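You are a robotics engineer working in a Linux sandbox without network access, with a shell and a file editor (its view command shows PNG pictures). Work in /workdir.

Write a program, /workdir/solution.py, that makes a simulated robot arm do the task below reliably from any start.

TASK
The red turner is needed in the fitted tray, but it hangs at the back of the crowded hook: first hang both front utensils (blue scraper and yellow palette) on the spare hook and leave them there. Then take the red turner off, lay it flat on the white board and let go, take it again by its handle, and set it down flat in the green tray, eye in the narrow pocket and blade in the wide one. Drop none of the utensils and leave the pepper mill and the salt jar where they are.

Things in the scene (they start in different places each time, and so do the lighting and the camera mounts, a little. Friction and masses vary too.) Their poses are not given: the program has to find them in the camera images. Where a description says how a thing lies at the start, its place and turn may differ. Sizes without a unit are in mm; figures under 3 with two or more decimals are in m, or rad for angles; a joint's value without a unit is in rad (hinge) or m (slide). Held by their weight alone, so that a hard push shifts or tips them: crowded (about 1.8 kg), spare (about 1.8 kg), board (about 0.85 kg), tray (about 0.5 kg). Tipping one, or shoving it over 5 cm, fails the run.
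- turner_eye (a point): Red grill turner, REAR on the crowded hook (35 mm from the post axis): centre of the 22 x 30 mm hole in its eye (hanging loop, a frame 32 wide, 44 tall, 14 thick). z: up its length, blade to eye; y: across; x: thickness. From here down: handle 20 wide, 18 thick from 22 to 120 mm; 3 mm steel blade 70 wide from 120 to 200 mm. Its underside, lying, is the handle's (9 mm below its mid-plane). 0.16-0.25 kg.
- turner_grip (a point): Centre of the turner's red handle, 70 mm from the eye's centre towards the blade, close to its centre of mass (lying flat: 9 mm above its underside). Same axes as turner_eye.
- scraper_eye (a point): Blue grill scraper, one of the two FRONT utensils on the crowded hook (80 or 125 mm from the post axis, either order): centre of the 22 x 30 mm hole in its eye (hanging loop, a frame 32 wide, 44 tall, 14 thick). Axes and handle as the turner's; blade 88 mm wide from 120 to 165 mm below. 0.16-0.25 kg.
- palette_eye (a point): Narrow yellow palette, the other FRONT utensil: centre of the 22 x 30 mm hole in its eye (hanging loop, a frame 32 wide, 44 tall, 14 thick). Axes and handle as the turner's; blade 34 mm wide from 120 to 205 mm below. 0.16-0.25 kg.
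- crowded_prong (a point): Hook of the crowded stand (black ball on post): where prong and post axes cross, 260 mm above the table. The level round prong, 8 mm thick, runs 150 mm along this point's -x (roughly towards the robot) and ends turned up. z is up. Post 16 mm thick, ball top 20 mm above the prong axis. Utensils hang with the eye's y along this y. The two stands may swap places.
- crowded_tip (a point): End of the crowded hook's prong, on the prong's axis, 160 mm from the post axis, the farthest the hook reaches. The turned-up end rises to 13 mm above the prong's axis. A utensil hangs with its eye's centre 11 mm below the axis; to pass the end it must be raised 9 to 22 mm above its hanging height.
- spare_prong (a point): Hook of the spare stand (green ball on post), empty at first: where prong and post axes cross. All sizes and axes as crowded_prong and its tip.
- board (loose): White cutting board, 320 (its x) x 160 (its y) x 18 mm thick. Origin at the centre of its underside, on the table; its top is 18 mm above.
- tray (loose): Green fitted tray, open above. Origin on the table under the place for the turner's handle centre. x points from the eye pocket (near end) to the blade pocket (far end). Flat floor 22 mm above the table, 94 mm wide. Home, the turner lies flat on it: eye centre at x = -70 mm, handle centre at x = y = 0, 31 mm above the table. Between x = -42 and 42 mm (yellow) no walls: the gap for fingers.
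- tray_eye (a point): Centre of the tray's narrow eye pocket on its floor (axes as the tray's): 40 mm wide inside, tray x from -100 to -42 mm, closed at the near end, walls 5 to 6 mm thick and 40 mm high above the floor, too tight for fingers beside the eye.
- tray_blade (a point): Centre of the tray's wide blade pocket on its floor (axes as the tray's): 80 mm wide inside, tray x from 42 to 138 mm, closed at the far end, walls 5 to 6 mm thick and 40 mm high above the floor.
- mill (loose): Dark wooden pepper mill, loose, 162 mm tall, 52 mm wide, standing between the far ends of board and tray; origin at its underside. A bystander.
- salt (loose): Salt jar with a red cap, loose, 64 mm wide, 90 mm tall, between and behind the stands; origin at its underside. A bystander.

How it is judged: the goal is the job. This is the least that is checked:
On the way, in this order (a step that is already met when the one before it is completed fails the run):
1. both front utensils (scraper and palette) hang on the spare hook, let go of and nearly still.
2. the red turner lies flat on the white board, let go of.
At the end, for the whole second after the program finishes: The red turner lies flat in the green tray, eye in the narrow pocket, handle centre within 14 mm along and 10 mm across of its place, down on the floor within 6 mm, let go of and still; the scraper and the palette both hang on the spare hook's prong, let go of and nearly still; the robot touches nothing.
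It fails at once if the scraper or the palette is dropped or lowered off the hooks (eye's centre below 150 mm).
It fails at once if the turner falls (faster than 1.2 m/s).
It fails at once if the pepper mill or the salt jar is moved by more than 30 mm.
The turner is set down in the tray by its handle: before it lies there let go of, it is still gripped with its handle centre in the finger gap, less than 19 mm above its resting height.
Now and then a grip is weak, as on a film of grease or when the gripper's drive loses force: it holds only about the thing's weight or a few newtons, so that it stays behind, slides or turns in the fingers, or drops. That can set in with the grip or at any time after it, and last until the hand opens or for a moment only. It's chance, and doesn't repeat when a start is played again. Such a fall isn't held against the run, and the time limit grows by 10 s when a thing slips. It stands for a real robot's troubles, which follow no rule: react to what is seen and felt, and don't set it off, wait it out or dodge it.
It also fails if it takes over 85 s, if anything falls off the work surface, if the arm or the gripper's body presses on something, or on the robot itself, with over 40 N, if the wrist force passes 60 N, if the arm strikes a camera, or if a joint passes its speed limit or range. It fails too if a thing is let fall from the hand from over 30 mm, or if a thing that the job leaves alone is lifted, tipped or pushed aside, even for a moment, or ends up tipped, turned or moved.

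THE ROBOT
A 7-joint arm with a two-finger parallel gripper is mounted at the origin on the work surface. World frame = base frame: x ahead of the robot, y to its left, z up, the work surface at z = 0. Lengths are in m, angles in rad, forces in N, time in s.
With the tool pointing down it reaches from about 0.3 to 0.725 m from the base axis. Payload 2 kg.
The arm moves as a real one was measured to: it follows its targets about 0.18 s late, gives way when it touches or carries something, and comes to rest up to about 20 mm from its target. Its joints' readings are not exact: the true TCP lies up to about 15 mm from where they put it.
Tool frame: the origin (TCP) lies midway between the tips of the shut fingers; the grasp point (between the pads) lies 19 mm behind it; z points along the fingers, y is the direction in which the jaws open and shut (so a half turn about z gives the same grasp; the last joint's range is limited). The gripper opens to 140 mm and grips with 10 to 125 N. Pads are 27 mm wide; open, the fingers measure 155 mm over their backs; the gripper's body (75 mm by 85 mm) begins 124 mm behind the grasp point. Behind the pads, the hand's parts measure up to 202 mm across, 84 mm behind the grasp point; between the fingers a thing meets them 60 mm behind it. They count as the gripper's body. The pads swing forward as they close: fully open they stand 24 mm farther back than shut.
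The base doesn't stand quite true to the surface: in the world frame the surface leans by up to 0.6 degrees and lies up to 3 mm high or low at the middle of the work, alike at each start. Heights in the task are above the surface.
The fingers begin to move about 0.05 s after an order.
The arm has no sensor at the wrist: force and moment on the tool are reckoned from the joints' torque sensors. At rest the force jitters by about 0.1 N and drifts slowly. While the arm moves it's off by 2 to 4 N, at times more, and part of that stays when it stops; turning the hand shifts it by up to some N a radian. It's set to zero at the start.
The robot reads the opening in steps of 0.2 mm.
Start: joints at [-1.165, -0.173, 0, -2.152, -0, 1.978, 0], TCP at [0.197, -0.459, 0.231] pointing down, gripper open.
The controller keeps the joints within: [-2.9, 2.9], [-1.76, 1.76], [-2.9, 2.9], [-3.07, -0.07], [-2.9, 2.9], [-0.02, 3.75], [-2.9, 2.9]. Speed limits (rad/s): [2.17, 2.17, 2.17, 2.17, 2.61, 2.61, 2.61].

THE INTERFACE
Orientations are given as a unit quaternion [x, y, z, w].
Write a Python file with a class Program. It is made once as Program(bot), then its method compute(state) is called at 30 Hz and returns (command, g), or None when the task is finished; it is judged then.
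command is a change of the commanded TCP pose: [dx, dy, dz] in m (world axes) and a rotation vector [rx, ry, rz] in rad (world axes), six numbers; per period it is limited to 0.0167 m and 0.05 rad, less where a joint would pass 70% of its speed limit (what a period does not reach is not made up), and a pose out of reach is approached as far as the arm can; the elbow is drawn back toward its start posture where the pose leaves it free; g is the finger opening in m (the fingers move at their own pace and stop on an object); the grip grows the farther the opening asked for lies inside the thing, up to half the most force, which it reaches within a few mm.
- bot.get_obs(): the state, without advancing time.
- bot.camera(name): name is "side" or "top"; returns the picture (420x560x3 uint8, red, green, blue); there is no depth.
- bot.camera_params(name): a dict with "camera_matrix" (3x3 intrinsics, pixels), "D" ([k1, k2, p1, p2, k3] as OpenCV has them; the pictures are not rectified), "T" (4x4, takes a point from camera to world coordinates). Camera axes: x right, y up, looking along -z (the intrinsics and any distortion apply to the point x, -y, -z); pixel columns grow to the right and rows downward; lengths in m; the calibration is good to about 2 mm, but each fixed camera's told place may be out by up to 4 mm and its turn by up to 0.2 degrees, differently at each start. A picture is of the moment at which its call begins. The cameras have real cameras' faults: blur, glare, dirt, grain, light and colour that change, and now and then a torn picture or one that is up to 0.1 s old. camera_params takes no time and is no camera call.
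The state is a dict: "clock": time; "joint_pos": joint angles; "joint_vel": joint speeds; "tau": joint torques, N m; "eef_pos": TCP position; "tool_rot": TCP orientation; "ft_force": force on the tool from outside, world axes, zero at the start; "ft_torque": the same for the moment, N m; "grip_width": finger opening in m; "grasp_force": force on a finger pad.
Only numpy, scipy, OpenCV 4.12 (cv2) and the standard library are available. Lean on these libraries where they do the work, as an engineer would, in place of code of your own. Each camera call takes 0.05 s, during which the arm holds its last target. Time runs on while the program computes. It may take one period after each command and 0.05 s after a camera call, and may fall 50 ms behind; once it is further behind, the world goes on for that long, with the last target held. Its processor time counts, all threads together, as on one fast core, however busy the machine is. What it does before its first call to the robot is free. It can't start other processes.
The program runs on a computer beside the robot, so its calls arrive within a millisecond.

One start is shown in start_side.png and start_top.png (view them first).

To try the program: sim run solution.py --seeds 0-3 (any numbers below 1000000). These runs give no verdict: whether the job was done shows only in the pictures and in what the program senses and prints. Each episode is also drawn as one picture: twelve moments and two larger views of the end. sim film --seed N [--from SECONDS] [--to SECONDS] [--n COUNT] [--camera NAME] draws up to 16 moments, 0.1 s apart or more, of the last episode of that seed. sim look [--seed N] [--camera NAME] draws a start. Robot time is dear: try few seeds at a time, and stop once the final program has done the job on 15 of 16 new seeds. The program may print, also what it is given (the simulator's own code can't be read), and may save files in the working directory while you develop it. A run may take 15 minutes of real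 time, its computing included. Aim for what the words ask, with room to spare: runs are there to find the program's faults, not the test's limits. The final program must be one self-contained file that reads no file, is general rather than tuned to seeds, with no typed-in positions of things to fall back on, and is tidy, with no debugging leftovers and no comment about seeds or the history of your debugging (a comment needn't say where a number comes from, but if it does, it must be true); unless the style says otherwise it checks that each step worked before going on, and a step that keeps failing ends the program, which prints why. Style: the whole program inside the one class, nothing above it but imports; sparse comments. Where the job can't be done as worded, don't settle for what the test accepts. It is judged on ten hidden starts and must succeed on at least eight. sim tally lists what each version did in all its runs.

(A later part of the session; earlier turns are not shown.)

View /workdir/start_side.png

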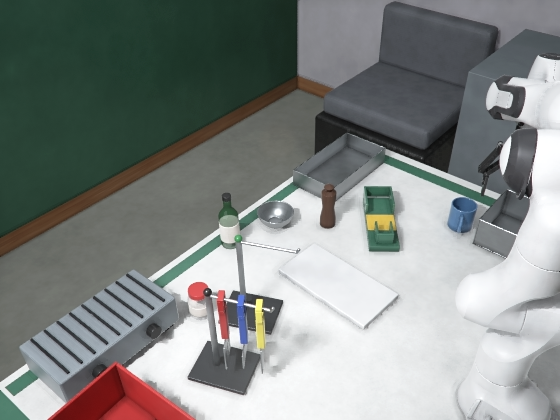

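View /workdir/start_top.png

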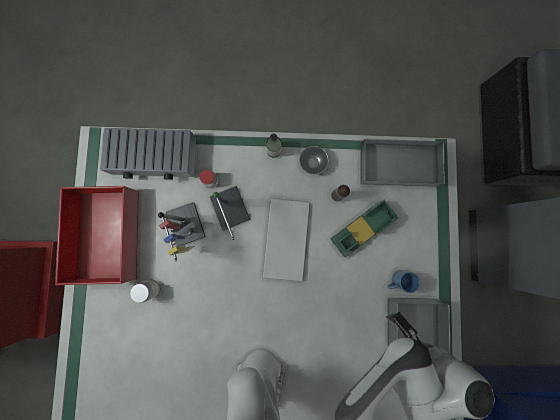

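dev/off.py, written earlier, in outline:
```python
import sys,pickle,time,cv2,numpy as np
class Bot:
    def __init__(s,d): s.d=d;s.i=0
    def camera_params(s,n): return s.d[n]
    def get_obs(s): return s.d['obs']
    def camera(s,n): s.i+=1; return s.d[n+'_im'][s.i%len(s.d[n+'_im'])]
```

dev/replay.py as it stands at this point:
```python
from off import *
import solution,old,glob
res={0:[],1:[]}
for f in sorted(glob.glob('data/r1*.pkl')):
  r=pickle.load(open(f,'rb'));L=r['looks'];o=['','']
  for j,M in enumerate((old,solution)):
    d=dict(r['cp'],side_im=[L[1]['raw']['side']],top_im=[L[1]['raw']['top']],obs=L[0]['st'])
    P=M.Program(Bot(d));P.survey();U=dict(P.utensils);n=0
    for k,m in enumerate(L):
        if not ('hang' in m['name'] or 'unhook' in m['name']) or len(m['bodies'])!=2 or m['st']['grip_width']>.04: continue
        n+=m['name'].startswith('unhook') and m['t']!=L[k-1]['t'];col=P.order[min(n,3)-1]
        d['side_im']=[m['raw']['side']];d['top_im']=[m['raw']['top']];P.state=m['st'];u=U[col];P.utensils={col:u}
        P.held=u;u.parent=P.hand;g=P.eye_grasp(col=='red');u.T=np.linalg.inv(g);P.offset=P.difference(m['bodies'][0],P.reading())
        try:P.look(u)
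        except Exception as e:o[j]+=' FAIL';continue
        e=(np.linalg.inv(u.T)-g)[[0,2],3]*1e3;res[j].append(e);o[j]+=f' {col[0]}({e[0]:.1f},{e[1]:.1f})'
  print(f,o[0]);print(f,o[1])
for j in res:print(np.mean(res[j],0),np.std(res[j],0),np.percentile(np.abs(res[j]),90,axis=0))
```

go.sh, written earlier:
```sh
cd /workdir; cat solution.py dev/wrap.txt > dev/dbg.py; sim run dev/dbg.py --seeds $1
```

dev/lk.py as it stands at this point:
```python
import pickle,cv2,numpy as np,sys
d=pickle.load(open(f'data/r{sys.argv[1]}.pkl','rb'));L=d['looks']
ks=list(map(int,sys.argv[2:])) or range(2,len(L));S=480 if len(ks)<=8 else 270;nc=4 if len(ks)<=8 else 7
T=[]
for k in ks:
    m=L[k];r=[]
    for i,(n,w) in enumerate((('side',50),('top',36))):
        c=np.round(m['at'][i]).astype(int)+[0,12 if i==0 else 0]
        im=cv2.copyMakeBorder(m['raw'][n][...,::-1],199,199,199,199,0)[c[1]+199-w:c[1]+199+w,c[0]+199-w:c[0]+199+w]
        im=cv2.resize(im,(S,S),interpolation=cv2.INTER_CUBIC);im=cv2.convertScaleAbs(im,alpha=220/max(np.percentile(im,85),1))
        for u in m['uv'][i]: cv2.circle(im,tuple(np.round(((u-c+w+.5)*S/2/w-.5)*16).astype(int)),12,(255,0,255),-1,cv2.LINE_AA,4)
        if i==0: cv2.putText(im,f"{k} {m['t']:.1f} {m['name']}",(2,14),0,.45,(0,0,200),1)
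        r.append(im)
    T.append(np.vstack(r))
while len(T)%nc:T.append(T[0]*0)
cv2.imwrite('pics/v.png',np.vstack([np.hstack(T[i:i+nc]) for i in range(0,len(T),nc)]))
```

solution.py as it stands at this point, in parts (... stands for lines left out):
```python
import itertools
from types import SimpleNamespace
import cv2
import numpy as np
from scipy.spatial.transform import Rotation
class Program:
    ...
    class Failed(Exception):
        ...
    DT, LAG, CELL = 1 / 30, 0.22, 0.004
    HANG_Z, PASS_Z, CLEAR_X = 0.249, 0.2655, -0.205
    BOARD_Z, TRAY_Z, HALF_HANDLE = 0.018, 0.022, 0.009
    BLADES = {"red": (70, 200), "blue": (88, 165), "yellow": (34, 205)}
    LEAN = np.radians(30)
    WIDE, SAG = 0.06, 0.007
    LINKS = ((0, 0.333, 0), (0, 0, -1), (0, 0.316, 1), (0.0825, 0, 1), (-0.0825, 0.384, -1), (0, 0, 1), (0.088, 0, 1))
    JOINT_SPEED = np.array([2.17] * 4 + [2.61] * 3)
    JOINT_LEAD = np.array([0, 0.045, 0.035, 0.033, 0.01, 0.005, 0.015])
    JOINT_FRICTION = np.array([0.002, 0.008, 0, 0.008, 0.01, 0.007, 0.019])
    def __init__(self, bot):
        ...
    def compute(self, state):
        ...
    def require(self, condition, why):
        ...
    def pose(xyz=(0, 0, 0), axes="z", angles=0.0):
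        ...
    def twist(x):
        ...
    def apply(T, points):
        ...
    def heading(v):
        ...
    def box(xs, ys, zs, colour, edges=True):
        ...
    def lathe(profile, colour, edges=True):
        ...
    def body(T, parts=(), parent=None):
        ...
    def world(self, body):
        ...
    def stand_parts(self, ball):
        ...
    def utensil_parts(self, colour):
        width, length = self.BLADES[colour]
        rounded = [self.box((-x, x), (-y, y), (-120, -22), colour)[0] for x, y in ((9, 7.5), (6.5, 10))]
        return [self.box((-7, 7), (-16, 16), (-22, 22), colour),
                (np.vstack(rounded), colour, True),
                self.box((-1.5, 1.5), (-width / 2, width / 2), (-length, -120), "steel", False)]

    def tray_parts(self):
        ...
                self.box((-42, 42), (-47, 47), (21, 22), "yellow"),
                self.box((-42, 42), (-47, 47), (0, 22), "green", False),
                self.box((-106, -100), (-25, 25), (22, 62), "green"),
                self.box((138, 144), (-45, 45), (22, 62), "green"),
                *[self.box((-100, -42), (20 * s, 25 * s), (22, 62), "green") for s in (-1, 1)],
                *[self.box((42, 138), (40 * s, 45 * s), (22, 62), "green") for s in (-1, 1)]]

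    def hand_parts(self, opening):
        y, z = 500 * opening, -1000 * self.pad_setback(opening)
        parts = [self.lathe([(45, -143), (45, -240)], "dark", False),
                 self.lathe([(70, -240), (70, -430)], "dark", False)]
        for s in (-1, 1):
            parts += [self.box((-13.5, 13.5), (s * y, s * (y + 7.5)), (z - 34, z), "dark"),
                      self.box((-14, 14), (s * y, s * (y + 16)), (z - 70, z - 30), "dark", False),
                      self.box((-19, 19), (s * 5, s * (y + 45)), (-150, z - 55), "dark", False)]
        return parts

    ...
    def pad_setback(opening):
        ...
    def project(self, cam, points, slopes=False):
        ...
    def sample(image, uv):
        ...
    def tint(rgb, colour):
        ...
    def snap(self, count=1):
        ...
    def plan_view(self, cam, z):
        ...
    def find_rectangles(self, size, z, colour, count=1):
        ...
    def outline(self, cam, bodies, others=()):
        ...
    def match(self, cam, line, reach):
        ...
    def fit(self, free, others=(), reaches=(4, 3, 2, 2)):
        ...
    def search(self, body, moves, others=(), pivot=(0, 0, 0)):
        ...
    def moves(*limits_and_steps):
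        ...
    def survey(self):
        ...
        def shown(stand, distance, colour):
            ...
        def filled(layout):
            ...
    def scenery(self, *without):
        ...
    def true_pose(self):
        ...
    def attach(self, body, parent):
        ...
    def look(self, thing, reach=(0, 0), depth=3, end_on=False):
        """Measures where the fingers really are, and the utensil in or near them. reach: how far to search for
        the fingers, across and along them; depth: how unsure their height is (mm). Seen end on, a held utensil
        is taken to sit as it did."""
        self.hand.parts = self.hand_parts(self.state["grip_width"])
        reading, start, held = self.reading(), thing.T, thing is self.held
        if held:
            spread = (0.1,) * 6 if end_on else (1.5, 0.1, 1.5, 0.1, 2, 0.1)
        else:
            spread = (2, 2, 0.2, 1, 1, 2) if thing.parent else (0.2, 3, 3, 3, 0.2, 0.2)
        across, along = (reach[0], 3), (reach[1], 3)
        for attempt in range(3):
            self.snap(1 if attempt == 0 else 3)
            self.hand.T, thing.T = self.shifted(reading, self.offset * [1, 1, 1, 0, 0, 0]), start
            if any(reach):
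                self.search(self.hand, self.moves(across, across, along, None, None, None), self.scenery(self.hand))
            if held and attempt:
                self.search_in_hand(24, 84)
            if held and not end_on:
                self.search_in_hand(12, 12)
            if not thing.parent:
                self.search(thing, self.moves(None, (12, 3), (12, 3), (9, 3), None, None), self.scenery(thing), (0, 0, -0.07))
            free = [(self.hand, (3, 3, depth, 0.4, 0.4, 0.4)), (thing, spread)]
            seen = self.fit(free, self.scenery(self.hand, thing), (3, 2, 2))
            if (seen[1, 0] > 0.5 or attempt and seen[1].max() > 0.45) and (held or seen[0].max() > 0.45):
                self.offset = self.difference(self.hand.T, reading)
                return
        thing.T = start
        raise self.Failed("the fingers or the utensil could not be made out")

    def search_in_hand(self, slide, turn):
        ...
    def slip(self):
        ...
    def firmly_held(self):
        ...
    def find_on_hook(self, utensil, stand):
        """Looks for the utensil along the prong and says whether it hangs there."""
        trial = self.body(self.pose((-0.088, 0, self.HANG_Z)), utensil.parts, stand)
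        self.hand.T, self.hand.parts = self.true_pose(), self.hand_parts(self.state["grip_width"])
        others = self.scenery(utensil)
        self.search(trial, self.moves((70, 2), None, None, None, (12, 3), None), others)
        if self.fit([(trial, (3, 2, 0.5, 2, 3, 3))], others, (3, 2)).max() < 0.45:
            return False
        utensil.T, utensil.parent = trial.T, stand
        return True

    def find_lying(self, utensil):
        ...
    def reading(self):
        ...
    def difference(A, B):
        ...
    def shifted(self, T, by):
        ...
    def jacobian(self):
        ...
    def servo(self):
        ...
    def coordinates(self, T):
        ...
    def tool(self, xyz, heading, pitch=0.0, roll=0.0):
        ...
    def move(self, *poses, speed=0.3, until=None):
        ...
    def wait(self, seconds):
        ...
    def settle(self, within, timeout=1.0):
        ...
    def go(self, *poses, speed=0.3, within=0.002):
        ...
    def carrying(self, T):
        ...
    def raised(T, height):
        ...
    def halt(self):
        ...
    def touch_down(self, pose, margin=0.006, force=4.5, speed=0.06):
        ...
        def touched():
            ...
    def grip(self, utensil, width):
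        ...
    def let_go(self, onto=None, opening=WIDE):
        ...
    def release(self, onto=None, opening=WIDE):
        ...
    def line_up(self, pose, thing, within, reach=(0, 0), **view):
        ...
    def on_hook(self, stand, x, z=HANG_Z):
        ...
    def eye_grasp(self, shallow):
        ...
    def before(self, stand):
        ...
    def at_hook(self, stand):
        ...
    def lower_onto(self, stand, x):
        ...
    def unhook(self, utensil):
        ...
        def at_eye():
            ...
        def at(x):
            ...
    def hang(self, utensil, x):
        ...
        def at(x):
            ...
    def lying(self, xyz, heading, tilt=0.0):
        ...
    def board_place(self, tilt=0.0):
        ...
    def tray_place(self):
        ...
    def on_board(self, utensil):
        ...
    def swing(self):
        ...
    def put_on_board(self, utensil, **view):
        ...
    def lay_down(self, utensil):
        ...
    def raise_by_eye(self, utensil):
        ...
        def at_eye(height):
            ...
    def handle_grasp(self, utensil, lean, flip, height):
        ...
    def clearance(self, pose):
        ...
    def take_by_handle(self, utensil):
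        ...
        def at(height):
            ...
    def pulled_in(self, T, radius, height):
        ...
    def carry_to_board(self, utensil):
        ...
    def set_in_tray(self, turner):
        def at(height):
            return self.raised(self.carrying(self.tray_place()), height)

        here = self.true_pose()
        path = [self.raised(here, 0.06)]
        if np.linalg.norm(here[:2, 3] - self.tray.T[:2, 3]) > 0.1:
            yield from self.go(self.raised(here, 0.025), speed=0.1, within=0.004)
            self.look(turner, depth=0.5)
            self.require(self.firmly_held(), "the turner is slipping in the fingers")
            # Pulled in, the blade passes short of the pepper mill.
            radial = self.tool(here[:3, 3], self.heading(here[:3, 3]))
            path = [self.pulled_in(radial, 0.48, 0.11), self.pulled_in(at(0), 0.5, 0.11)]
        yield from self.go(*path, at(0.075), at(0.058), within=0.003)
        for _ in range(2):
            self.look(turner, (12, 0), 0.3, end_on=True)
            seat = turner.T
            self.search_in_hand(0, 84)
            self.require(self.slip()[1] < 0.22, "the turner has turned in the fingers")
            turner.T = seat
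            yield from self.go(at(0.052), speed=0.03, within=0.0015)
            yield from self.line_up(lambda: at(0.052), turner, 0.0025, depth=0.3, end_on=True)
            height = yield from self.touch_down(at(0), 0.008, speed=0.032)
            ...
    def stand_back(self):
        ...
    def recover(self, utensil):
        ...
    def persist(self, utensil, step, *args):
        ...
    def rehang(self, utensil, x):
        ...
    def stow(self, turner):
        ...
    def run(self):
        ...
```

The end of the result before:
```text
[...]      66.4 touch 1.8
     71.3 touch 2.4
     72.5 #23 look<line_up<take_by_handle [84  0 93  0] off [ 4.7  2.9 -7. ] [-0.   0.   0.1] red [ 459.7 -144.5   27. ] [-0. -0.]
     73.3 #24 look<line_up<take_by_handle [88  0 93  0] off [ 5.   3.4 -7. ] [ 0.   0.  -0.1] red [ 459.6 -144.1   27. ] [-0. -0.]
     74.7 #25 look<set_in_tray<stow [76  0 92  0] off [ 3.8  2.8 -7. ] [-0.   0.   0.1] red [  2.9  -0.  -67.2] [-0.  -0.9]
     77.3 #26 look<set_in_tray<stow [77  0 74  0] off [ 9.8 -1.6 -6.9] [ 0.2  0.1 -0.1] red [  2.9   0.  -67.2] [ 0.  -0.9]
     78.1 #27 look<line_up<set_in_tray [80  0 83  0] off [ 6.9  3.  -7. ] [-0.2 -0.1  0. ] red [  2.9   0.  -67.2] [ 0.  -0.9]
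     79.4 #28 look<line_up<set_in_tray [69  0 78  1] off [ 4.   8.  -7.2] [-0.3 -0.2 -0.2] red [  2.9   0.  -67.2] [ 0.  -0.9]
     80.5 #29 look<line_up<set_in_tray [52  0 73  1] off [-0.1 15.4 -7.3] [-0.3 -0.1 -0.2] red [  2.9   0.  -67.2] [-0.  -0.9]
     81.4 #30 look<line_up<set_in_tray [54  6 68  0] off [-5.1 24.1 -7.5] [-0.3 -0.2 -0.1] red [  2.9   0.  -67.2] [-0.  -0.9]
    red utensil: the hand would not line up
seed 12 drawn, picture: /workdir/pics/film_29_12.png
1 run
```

```bash
cd /workdir; sed -i 's/if full: pickle/if full or len(s.log)>2000: pickle/; s/len(s.log)%300==0/len(s.log)%100==0/' dev/wrap.txt; sed -i 's/for i,(n,w) in enumerate(((.side.,50),(.top.,36)))/for i,(n,w) in enumerate(((\"side\",int(os.environ.get(\"W\",50))),(\"top\",36)))/; s/import pickle,cv2/import os,pickle,cv2/' dev/lk.py; ls -la data | head -40
```

View /workdir/pics/film_29_12.png

```text
total 535776
drwxr-xr-x 2 agent agent     4096 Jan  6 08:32 .
drwxr-xr-x 5 agent agent     4096 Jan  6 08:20 ..
-rw-r--r-- 1 agent agent 28516454 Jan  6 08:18 id2.pkl
-rw-r--r-- 1 agent agent 27064605 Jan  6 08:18 id3.pkl
-rw-r--r-- 1 agent agent    25375 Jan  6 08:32 out.txt
-rw-r--r-- 1 agent agent 16137785 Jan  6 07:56 p1.pkl
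-rw-r--r-- 1 agent agent      472 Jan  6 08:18 plant.npy
-rw-r--r-- 1 agent agent 31287710 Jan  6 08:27 r1.1915.pkl
-rw-r--r-- 1 agent agent 28516454 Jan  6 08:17 r1.1917.pkl
-rw-r--r-- 1 agent agent 28489045 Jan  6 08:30 r1.2034.pkl
-rw-r--r-- 1 agent agent 28411355 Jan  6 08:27 r1.2058.pkl
-rw-r--r-- 1 agent agent 29953296 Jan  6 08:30 r1.2103.pkl
-rw-r--r-- 1 agent agent 36121743 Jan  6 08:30 r1.2111.pkl
-rw-r--r-- 1 agent agent 29901950 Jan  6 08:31 r1.2148.pkl
-rw-r--r-- 1 agent agent 34209094 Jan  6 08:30 r1.2203.pkl
-rw-r--r-- 1 agent agent 29857123 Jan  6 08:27 r1.2272.pkl
-rw-r--r-- 1 agent agent 35748494 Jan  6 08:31 r1.2287.pkl
-rw-r--r-- 1 agent agent 31369865 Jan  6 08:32 r1.2291.pkl
-rw-r--r-- 1 agent agent 31333553 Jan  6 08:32 r1.2320.pkl
-rw-r--r-- 1 agent agent  8469308 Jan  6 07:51 s0.pkl
-rw-r--r-- 1 agent agent  8469308 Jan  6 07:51 s1.pkl
-rw-r--r-- 1 agent agent  8469308 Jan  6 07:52 s10.pkl
-rw-r--r-- 1 agent agent  8469308 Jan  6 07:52 s11.pkl
-rw-r--r-- 1 agent agent  8469308 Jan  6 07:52 s2.pkl
-rw-r--r-- 1 agent agent  8469308 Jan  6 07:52 s3.pkl
-rw-r--r-- 1 agent agent  8469308 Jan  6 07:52 s4.pkl
-rw-r--r-- 1 agent agent  8469308 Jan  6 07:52 s5.pkl
-rw-r--r-- 1 agent agent  8469308 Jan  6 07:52 s6.pkl
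-rw-r--r-- 1 agent agent  8469308 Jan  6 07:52 s7.pkl
-rw-r--r-- 1 agent agent  8469308 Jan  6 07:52 s8.pkl
-rw-r--r-- 1 agent agent  8469308 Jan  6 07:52 s9.pkl
```

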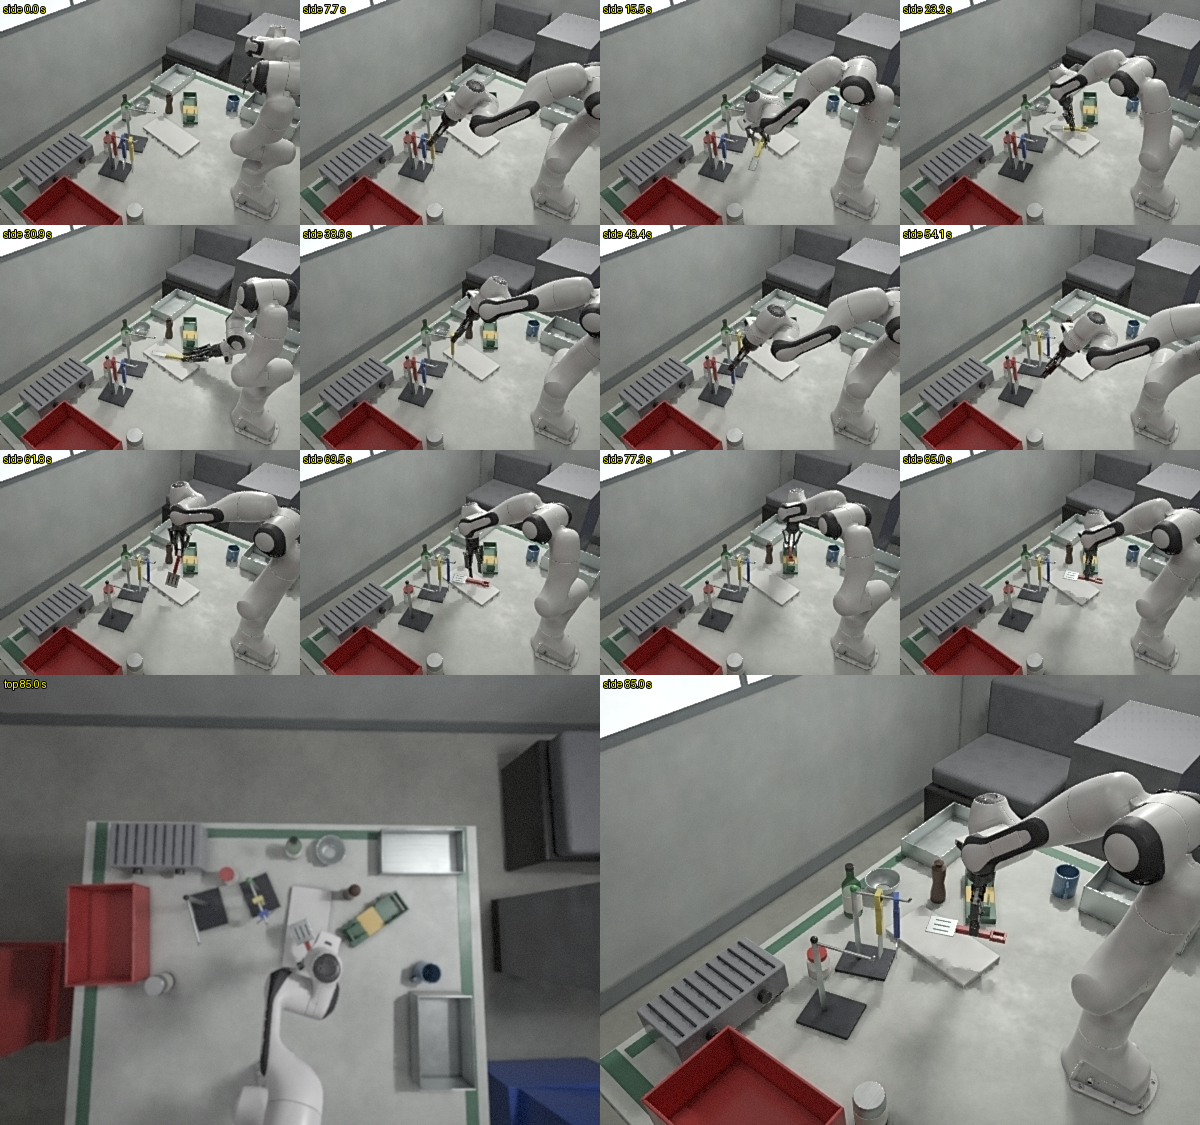

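```bash
cd /workdir; cat > dev/tray.py <<'E'
from off import *
import solution,glob
T=[]
for f in sorted(glob.glob('data/r1*.pkl')):
    r=pickle.load(open(f,'rb'));L=r['looks']
    ks=[k for k,m in enumerate(L) if 'set_in_tray' in m['name']]
    if len(ks)<2 or '1917' in f: continue
    d=dict(r['cp'],side_im=[L[1]['raw']['side']],top_im=[L[1]['raw']['top']],obs=L[0]['st'])
    P=solution.Program(Bot(d));P.survey();u=P.utensils['red'];P.utensils={'red':u};P.held=u;u.parent=P.hand
    b=L[ks[0]];o=''
    for k in [k for k in ks[1:] if L[k]['st']['eef_pos'][1]<-.3][:3]:
        m=L[k];d['side_im']=[m['raw']['side']];d['top_im']=[m['raw']['top']];P.state=m['st']
        u.T=np.linalg.inv(b['bodies'][0])@b['bodies'][1]
        P.state=b['st'];P.offset=P.difference(b['bodies'][0],P.reading());P.state=m['st'];o0=P.offset.copy()
        for i in range(3):
            P.look(u,(12,0) if i==0 else (0,0),.3,True);e=P.tray.T[:3,:3].T@(P.offset-o0)[:3]*1e3;o+=f'({e[0]:.1f},{e[1]:.1f})'
        o+=' | '
    print(f,o)
    c=P.cams[0];a=np.round(P.project(c,P.hand.T[:3,3])[0]).astype(int);sl=np.s_[a[1]-24:a[1]+26,a[0]-19:a[0]+19];z=10
    im=cv2.resize(np.clip(c.image[sl][...,::-1]*300,0,255).astype(np.uint8),None,fx=z,fy=z,interpolation=cv2.INTER_CUBIC)
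    l=P.outline(c,[P.hand,u],[P.tray]);g,w=P.match(c,l,2);pt=lambda x:tuple(np.round(((x-[sl[1].start,sl[0].start]+.5)*z-.5)).astype(int))
    for x,n,gg,ww in zip(l.uv,l.normal,g,w):
        cv2.circle(im,pt(x),2,(255,255,255),-1)
        if ww>.3:cv2.line(im,pt(x),pt(x+n*gg),(255,255,0),1)
    T.append(im)
while len(T)%5:T.append(T[0]*0)
cv2.imwrite('pics/v.png',np.vstack([np.hstack(T[i:i+5]) for i in range(0,min(len(T),15),5)]))
E
python3 dev/tray.py
```

View /workdir/pics/v.png

```text
data/r1.1915.pkl (0.7,4.3)(0.8,4.3)(0.6,4.3) | (-1.8,4.2)(-2.2,4.2)(-2.5,4.2) | 
data/r1.2034.pkl (-0.2,5.2)(0.2,5.2)(0.2,5.1) | (-2.8,5.1)(-2.9,5.1)(-2.9,5.1) | 
data/r1.2058.pkl (3.5,3.8)(3.6,3.9)(3.6,3.9) | (2.4,3.0)(2.8,3.0)(2.8,3.0) | 
data/r1.2103.pkl (-1.8,2.2)(-1.5,2.1)(-1.4,2.1) | (-4.1,2.4)(-4.3,2.4)(-4.4,2.4) | (-4.7,2.6)(-4.3,2.6)(-4.3,2.5) | 
data/r1.2111.pkl (3.5,2.7)(3.8,2.7)(3.9,2.7) | (2.3,3.3)(1.9,3.4)(1.9,3.4) | 
data/r1.2148.pkl (0.4,4.3)(0.2,4.4)(0.2,4.4) | (1.7,4.4)(-0.9,5.0)(-1.3,5.1) | (0.6,4.5)(0.0,4.7)(-0.1,4.7) | 
data/r1.2203.pkl (-1.0,3.1)(-0.8,3.1)(-0.8,3.1) | (-1.7,2.8)(-1.5,2.8)(-1.4,2.8) | (-2.2,3.2)(-2.0,3.2)(-2.1,3.2) | 
data/r1.2272.pkl (-2.2,4.0)(-2.5,4.0)(-2.4,4.0) | (-5.6,4.0)(-5.5,4.0)(-5.6,4.0) | 
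data/r1.2287.pkl (1.3,3.0)(0.5,3.1)(0.4,3.1) | (-2.6,3.7)(-3.1,3.8)(-3.2,3.8) | (-3.3,3.5)(-3.7,3.5)(-3.9,3.5) | 
data/r1.2291.pkl (1.1,3.2)(1.3,3.2)(1.3,3.2) | (1.0,3.0)(1.1,3.0)(1.1,3.0) | (1.8,3.0)(1.5,3.0)(1.4,3.0) | 
data/r1.2320.pkl (1.6,2.6)(1.3,2.6)(1.4,2.7) | (-1.3,4.3)(-1.2,4.4)(-1.2,4.4) | (-1.5,4.3)(-1.4,4.4)(-1.3,4.4) |
```

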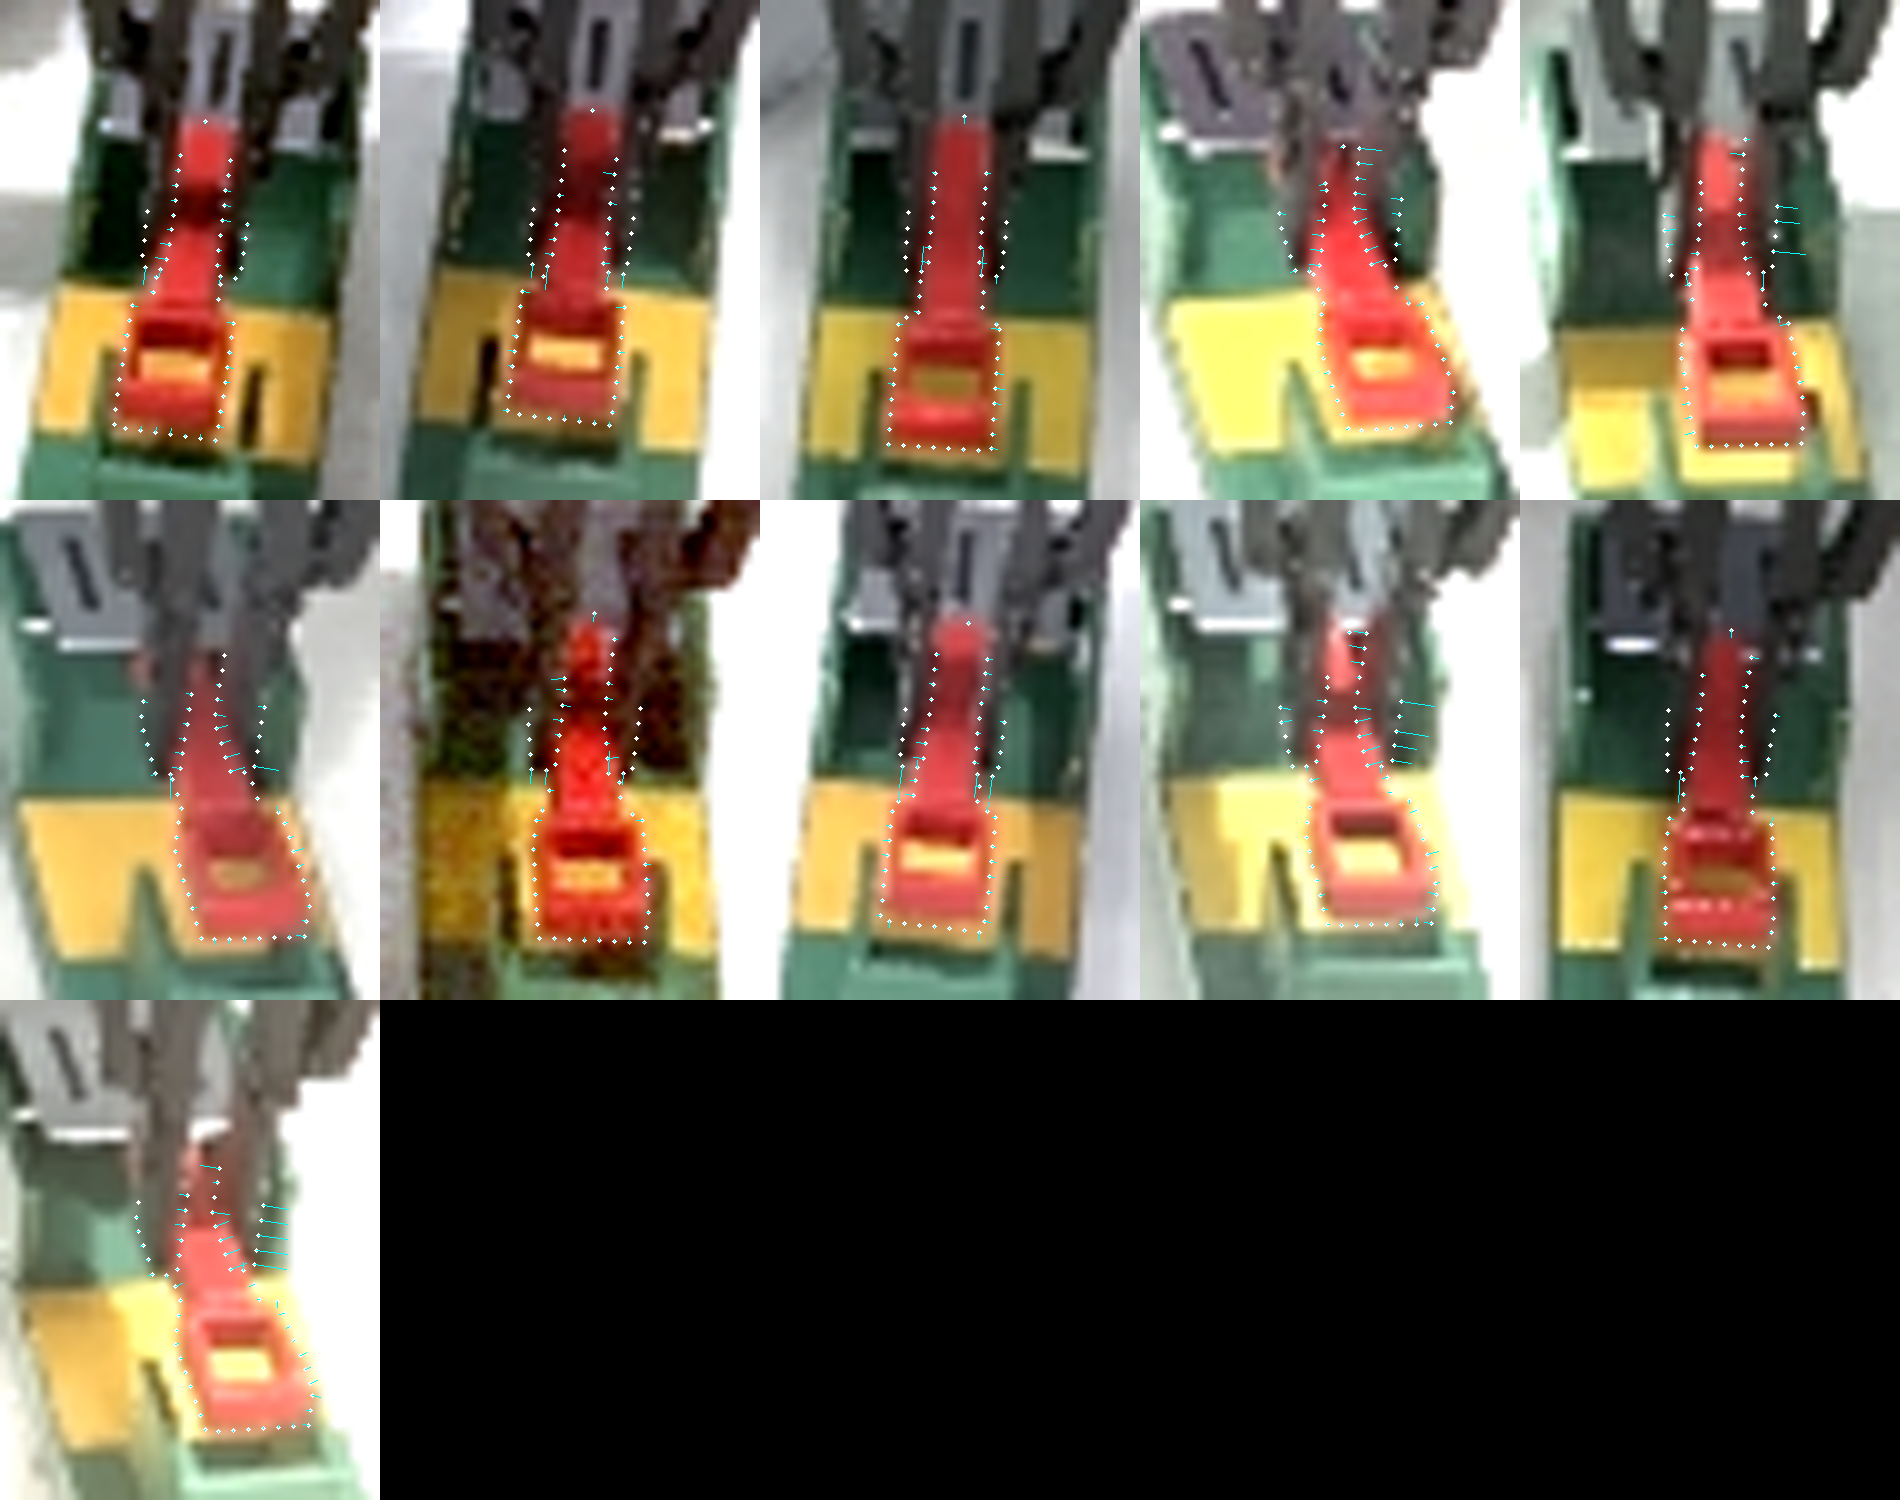

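```bash
cd /workdir; python3 - <<'E'
s=open('solution.py').read()
def rep(a,b,n=1):
    global s
    assert s.count(a)>=1,a
    s=s.replace(a,b)
rep('''        return [self.box((-7, 7), (-16, 16), (-22, 22), colour),
''','''        return [*[self.box((-7, 7), (11 * s, 16 * s), (-22, 22), colour) for s in (-1, 1)],
                *[self.box((-7, 7), (-16, 16), (15 * s, 22 * s), colour) for s in (-1, 1)],
''')
rep("def hand_parts(self, opening):\n","def hand_parts(self, edges=True):\n        opening = self.state[\"grip_width\"]\n")
rep('(z - 34, z), "dark"),','(z - 34, z), "dark", edges),')
rep('''        self.hand.parts = self.hand_parts(self.state["grip_width"])
        reading''','''        self.hand.parts = self.hand_parts(not end_on)
        reading''')
rep('self.hand_parts(self.state["grip_width"])','self.hand_parts()')
rep('''Seen end on, a held utensil
        is taken to sit as it did."""''','''Seen end on over the tray,
        the dark fingers don't stand out, and the held utensil is taken to sit as it did."""''')
rep('''            yield from self.line_up(lambda: at(0.052), turner, 0.0025, depth=0.3, end_on=True)
''','''            self.look(turner, depth=0.3, end_on=True)
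            if np.linalg.norm(self.difference(at(0.052), self.hand.T)[:2]) > 0.002:
                yield from self.go(at(0.05), speed=0.03, within=0.0015)
''')
open('solution.py','w').write(s)
E
sed -i 's/len(u.parts)==3/len(u.parts)==6 and u.parts[-1][1]=="steel"/' dev/wrap.txt; python3 dev/tray.py; python3 dev/replay.py | tail -2
```

```text
data/r1.1915.pkl (2.6,5.2)(2.6,5.1)(2.5,5.1) | (1.5,4.7)(1.4,4.7)(1.4,4.7) | 
data/r1.2034.pkl (0.6,5.7)(0.6,5.7)(0.6,5.7) | (0.4,5.7)(0.1,5.7)(0.1,5.8) | 
data/r1.2058.pkl (3.3,4.4)(3.3,4.4)(3.3,4.4) | (2.8,3.7)(2.8,3.7)(2.8,3.7) | 
data/r1.2103.pkl (-1.8,3.2)(-1.7,3.2)(-1.7,3.2) | (-1.9,3.5)(-2.2,3.6)(-2.2,3.6) | (-2.1,3.6)(-2.3,3.7)(-2.3,3.7) | 
data/r1.2111.pkl (1.0,3.7)(1.1,3.7)(1.2,3.6) | (1.7,4.1)(1.9,4.1)(2.0,4.1) | 
data/r1.2148.pkl (1.7,4.7)(1.2,4.9)(1.0,4.9) | (1.8,4.9)(1.1,5.1)(1.0,5.0) | (0.8,5.0)(0.9,4.9)(0.9,4.9) | 
data/r1.2203.pkl (0.1,3.0)(0.1,3.0)(0.1,3.0) | (-0.5,3.0)(-0.6,3.0)(-0.6,3.0) | (-1.0,3.0)(-1.0,3.1)(-1.0,3.1) | 
data/r1.2272.pkl (-0.0,4.9)(-0.1,5.0)(0.0,5.0) | (-3.0,5.1)(-2.6,5.0)(-2.9,5.0) | 
data/r1.2287.pkl (1.4,4.0)(1.2,4.1)(1.1,4.1) | (-0.3,4.3)(-0.5,4.4)(-0.5,4.4) | (-1.1,4.9)(-1.2,4.9)(-1.3,4.9) | 
data/r1.2291.pkl (2.9,3.7)(2.8,3.8)(2.8,3.8) | (2.3,3.6)(2.2,3.6)(2.2,3.6) | (2.6,3.9)(2.5,3.9)(2.5,3.9) | 
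data/r1.2320.pkl (1.8,2.4)(1.6,2.4)(1.6,2.6) | (-0.2,4.0)(-0.2,4.0)(-0.3,4.0) | (-0.4,3.8)(-0.4,3.9)(-0.4,3.9) | 
[ 0.05 -0.94] [0.8  2.06] [1.31 3.07]
[-0.43 -0.7 ] [1.03 1.25] [1.75 2.21]
```

```bash
cd /workdir; rm data/id*.pkl; bash dev/go.sh 12-19 > data/out.txt; cat > dev/sum.sh <<'E'
awk '/^seed.*(ran|stopped)/{printf "\n%s\n",$0} /peaks/{sub(/.*\): /,"");printf "  %s",$0} /key/{printf " %s\n  ",$0} / touch /{printf "t%s ",$3} /WEAK|utensil:|Giving|Error|Trace|File|inject/{printf "\n%s\n  ",$0} / end /{printf "%s",$0}' data/out.txt | cut -c1-200; echo
E
bash dev/sum.sh; grep -E "#" data/out.txt | awk '{if($1==p&&$3==q&&$3!~/survey/)print; p=$1;q=$3}' | cut -c1-170
```

```text

seed 12: ran (60.23 s, 0.53 s of it while the program computed)
  {'wrist_N': 6.17, 'joint_speed': 0.69}     key 1.2225
  t0.3 t-0.0 t0.6 t2.7 t0.5     end 58.5583 [ 4.9 -0.1 30.6]
seed 13: ran (60.23 s, 0.57 s of it while the program computed)
  {'wrist_N': 9.23, 'joint_speed': 0.72}     key 1.2204
  
      6.7 WEAK True 33 persist/rehang/unhook/go/move
  
      6.9 WEAK False 67 persist/rehang/unhook/go/move
  t0.3 t0.4 
     31.9 WEAK True 32 persist/stow/unhook/go/move
  
     32.1 WEAK False 66 persist/stow/unhook/go/move
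  t-3.9 t1.7 t1.1     end 58.5417 [ 1.9  0.7 30.8]
seed 14: ran (60.0 s, 0.57 s of it while the program computed)
  {'wrist_N': 5.59, 'joint_speed': 0.72}     key 1.2095
  t0.6 t0.1 t-1.4 t2.3 t1.3     end 58.2833 [ 4.2  1.2 30.5]
seed 15: ran (59.81 s, 0.54 s of it while the program computed)
  {'wrist_N': 8.02, 'joint_speed': 0.72}     key 1.2213
  t0.1 t-0.6 
     32.2 WEAK True 32 persist/stow/unhook/go/move
  
     32.4 WEAK False 66 persist/stow/unhook/go/move
  t-1.6 t2.1 t1.7     end 58.125 [ 1.7  0.4 30.6]
seed 16: ran (57.03 s, 0.53 s of it while the program computed)
  {'wrist_N': 6.81, 'joint_speed': 0.72}     key 1.1960
  t0.7 t-0.2 t-0.7 t3.0 t2.1     end 55.3583 [-0.8  0.6 30.8]
seed 17: ran (61.67 s, 0.53 s of it while the program computed)
  {'wrist_N': 7.25, 'joint_speed': 0.68}     key 1.1935
  t-1.1 t-0.8 
     31.3 WEAK True 34 persist/stow/unhook/go/move
  
     31.9 WEAK False 55 persist/stow/unhook/go/move
  t0.6 t-4.5 t1.8 t3.5     end 60.0 [ 1.5  0.8 30.8]
seed 18: ran (61.18 s, 0.54 s of it while the program computed)
  {'wrist_N': 5.82, 'joint_speed': 0.72}     key 1.2246
  t-1.2 t-1.0 t-1.4 t3.2 
     50.4 WEAK True 48 persist/stow/set_in_tray/go/move
  
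     50.6 WEAK False 68 persist/stow/set_in_tray/go/move
  t1.7     end 59.5083 [ 0.4  0.5 31. ]
seed 19: ran (61.68 s, 0.52 s of it while the program computed)
  {'wrist_N': 5.84, 'joint_speed': 0.68}     key 1.2158
  t0.9 t0.3 t1.1 t3.4 t1.6     end 60.025 [-0.8  0.3 31. ]
```

```bash
cd /workdir; grep -E -A3 "WEAK False" data/out.txt | cut -c1-170; grep -E "put_on_board" data/out.txt | cut -c1-170; ls pics | tail -12;python3 dev/pl.py 1.1935 28 47 >/dev/null
```

View /workdir/pics/p.png

```text
      6.9 WEAK False 67 persist/rehang/unhook/go/move
      7.7 #4 look<unhook<rehang [76 79 94 78] off [ 1.9  1.6 -5.9] [-0.  0.  0.] yellow [  4.2  -0.  -12.8] [   0.   -30.6 -180. ]
     11.3 #5 look<line_up<hang [78 80 92 82] off [ 2.4  4.7 -6.1] [0.1 0.1 0.1] yellow [  4.7  -0.  -11.3] [ -0.  -29.8 180. ]
     12.0 #6 look<line_up<hang [78 80 93 79] off [ 2.2  5.  -5.8] [0.1 0.1 0.1] yellow [  4.5  -0.  -11.7] [ -0.  -29.9 180. ]
--
     32.1 WEAK False 66 persist/stow/unhook/go/move
     33.5 #13 look<unhook<stow [76 71 93 81] off [ 1.1  1.  -6.7] [-0. -0.  0.] red [ -1.2  -0.  -12.9] [  -0.   -30.2 -180. ]
     40.7 #14 look<put_on_board<lay_down [88 89 91 88] off [ 8.   1.6 -5.5] [ 0.1 -0.   0.2] red [ -0.3   0.  -12. ] [  -0.  -31. -180.]
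     42.2 touch -3.9
--
     32.4 WEAK False 66 persist/stow/unhook/go/move
     34.0 #14 look<unhook<stow [55  0 83 80] off [ 3.3  4.4 -6.4] [-0.1  0.  -0. ] red [  0.4   0.  -14.4] [  -0.   -30.7 -180. ]
     40.5 #15 look<put_on_board<lay_down [79 85 86 88] off [ 7.7  3.6 -5.1] [ 0.1  0.  -0.4] red [  1.4  -0.  -14.9] [  0.  -31.1 180. ]
     41.8 touch -1.6
--
     31.9 WEAK False 55 persist/stow/unhook/go/move
     32.9 #13 look<unhook<stow [82 57 95 80] off [ 5.1  6.2 -8.3] [ 0.2  0.2 -0. ] red [-1.3 -0.  -1.8] [  0.  -30.8 180. ]
     33.6 touch 0.6
     34.7 #14 look<line_up<unhook [88 80 94 90] off [ 5.   5.  -7.3] [-0. -0.  0.] red [-126.5    0.6  249.5] [ 0.4 -0.2 -0.7]
--
     50.6 WEAK False 68 persist/stow/set_in_tray/go/move
     51.0 #16 look<set_in_tray<stow [74  0 96  0] off [ 2.9  6.  -7.4] [0.1 0.  0.1] red [  4.    0.  -67.6] [ 0.  -2.3]
     53.8 #17 look<set_in_tray<stow [ 0  0 94  0] off [ 4.   7.3 -7.4] [ 0. -0. -0.] red [  4.    0.  -67.6] [ 0.  -2.3]
     55.2 #18 look<set_in_tray<stow [ 0  0 94  0] off [ 4.2  7.3 -7.4] [-0.1 -0.   0.1] red [  4.    0.  -67.6] [ 0.  -2.3]
     39.7 #14 look<put_on_board<lay_down [85 82 83 92] off [ 7.2 -0.2 -4.3] [-0.   0.1 -0.1] red [  3.1  -0.  -16.4] [ -0.  -29.6 180. ]
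     40.7 #14 look<put_on_board<lay_down [88 89 91 88] off [ 8.   1.6 -5.5] [ 0.1 -0.   0.2] red [ -0.3   0.  -12. ] [  -0.  -31. -180.]
     39.6 #15 look<put_on_board<lay_down [85 79 86 93] off [ 7.   3.5 -4.7] [-0.   0.   0.1] red [  1.2   0.  -18. ] [  -0.   -30.2 -180. ]
     40.5 #15 look<put_on_board<lay_down [79 85 86 88] off [ 7.7  3.6 -5.1] [ 0.1  0.  -0.4] red [  1.4  -0.  -14.9] [  0.  -31.1 180. ]
     38.2 #14 look<put_on_board<lay_down [88 75 87 93] off [ 7.1 -1.8 -3.9] [ 0.   0.  -0.3] red [  1.4  -0.  -16.5] [ -0.  -30.1 180. ]
     42.5 #16 look<put_on_board<lay_down [88 86 88 84] off [ 9.4  4.3 -5.4] [ 0.2 -0.   0.3] red [ -1.7   0.  -14.9] [  -0.   -30.9 -180. ]
     43.0 #14 look<put_on_board<lay_down [88 81 84 89] off [ 7.3  3.  -4.1] [-0.   0.   0.1] red [  0.9   0.  -17.5] [ -0.  -31.2 180. ]
     42.4 #14 look<put_on_board<lay_down [85 89 86 94] off [13.2  1.6 -3.9] [ 0.  -0.  -0.2] red [  3.   -0.  -17.1] [ -0.  -28.5 180. ]
film_37_16.png
film_37_17.png
film_37_18.png
film_37_19.png
look_1.png
o0.png
o1.png
os.png
ot.png
p.png
v.png
v1.png
```

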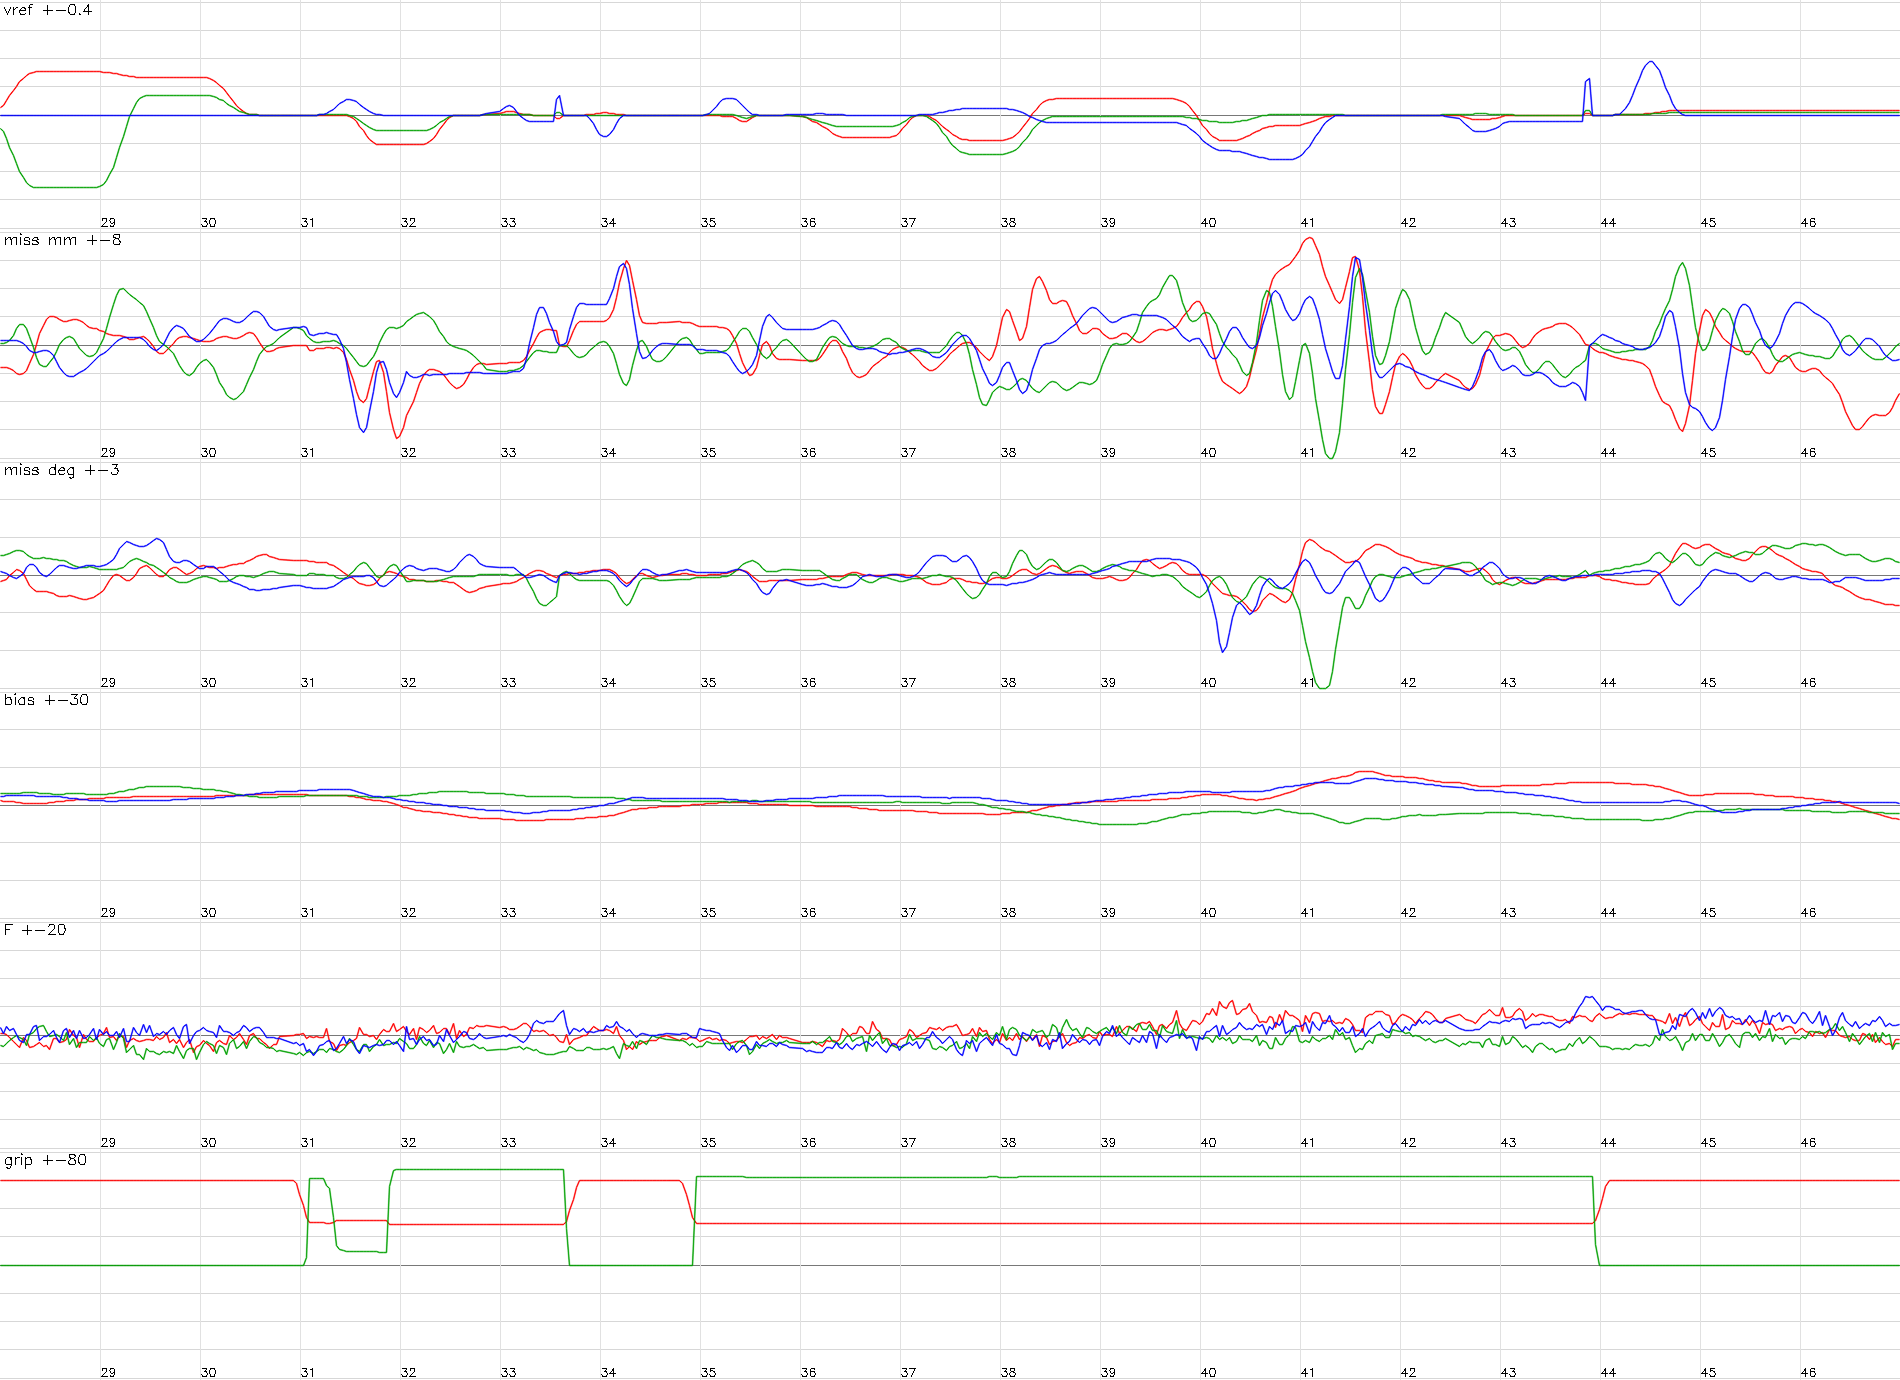

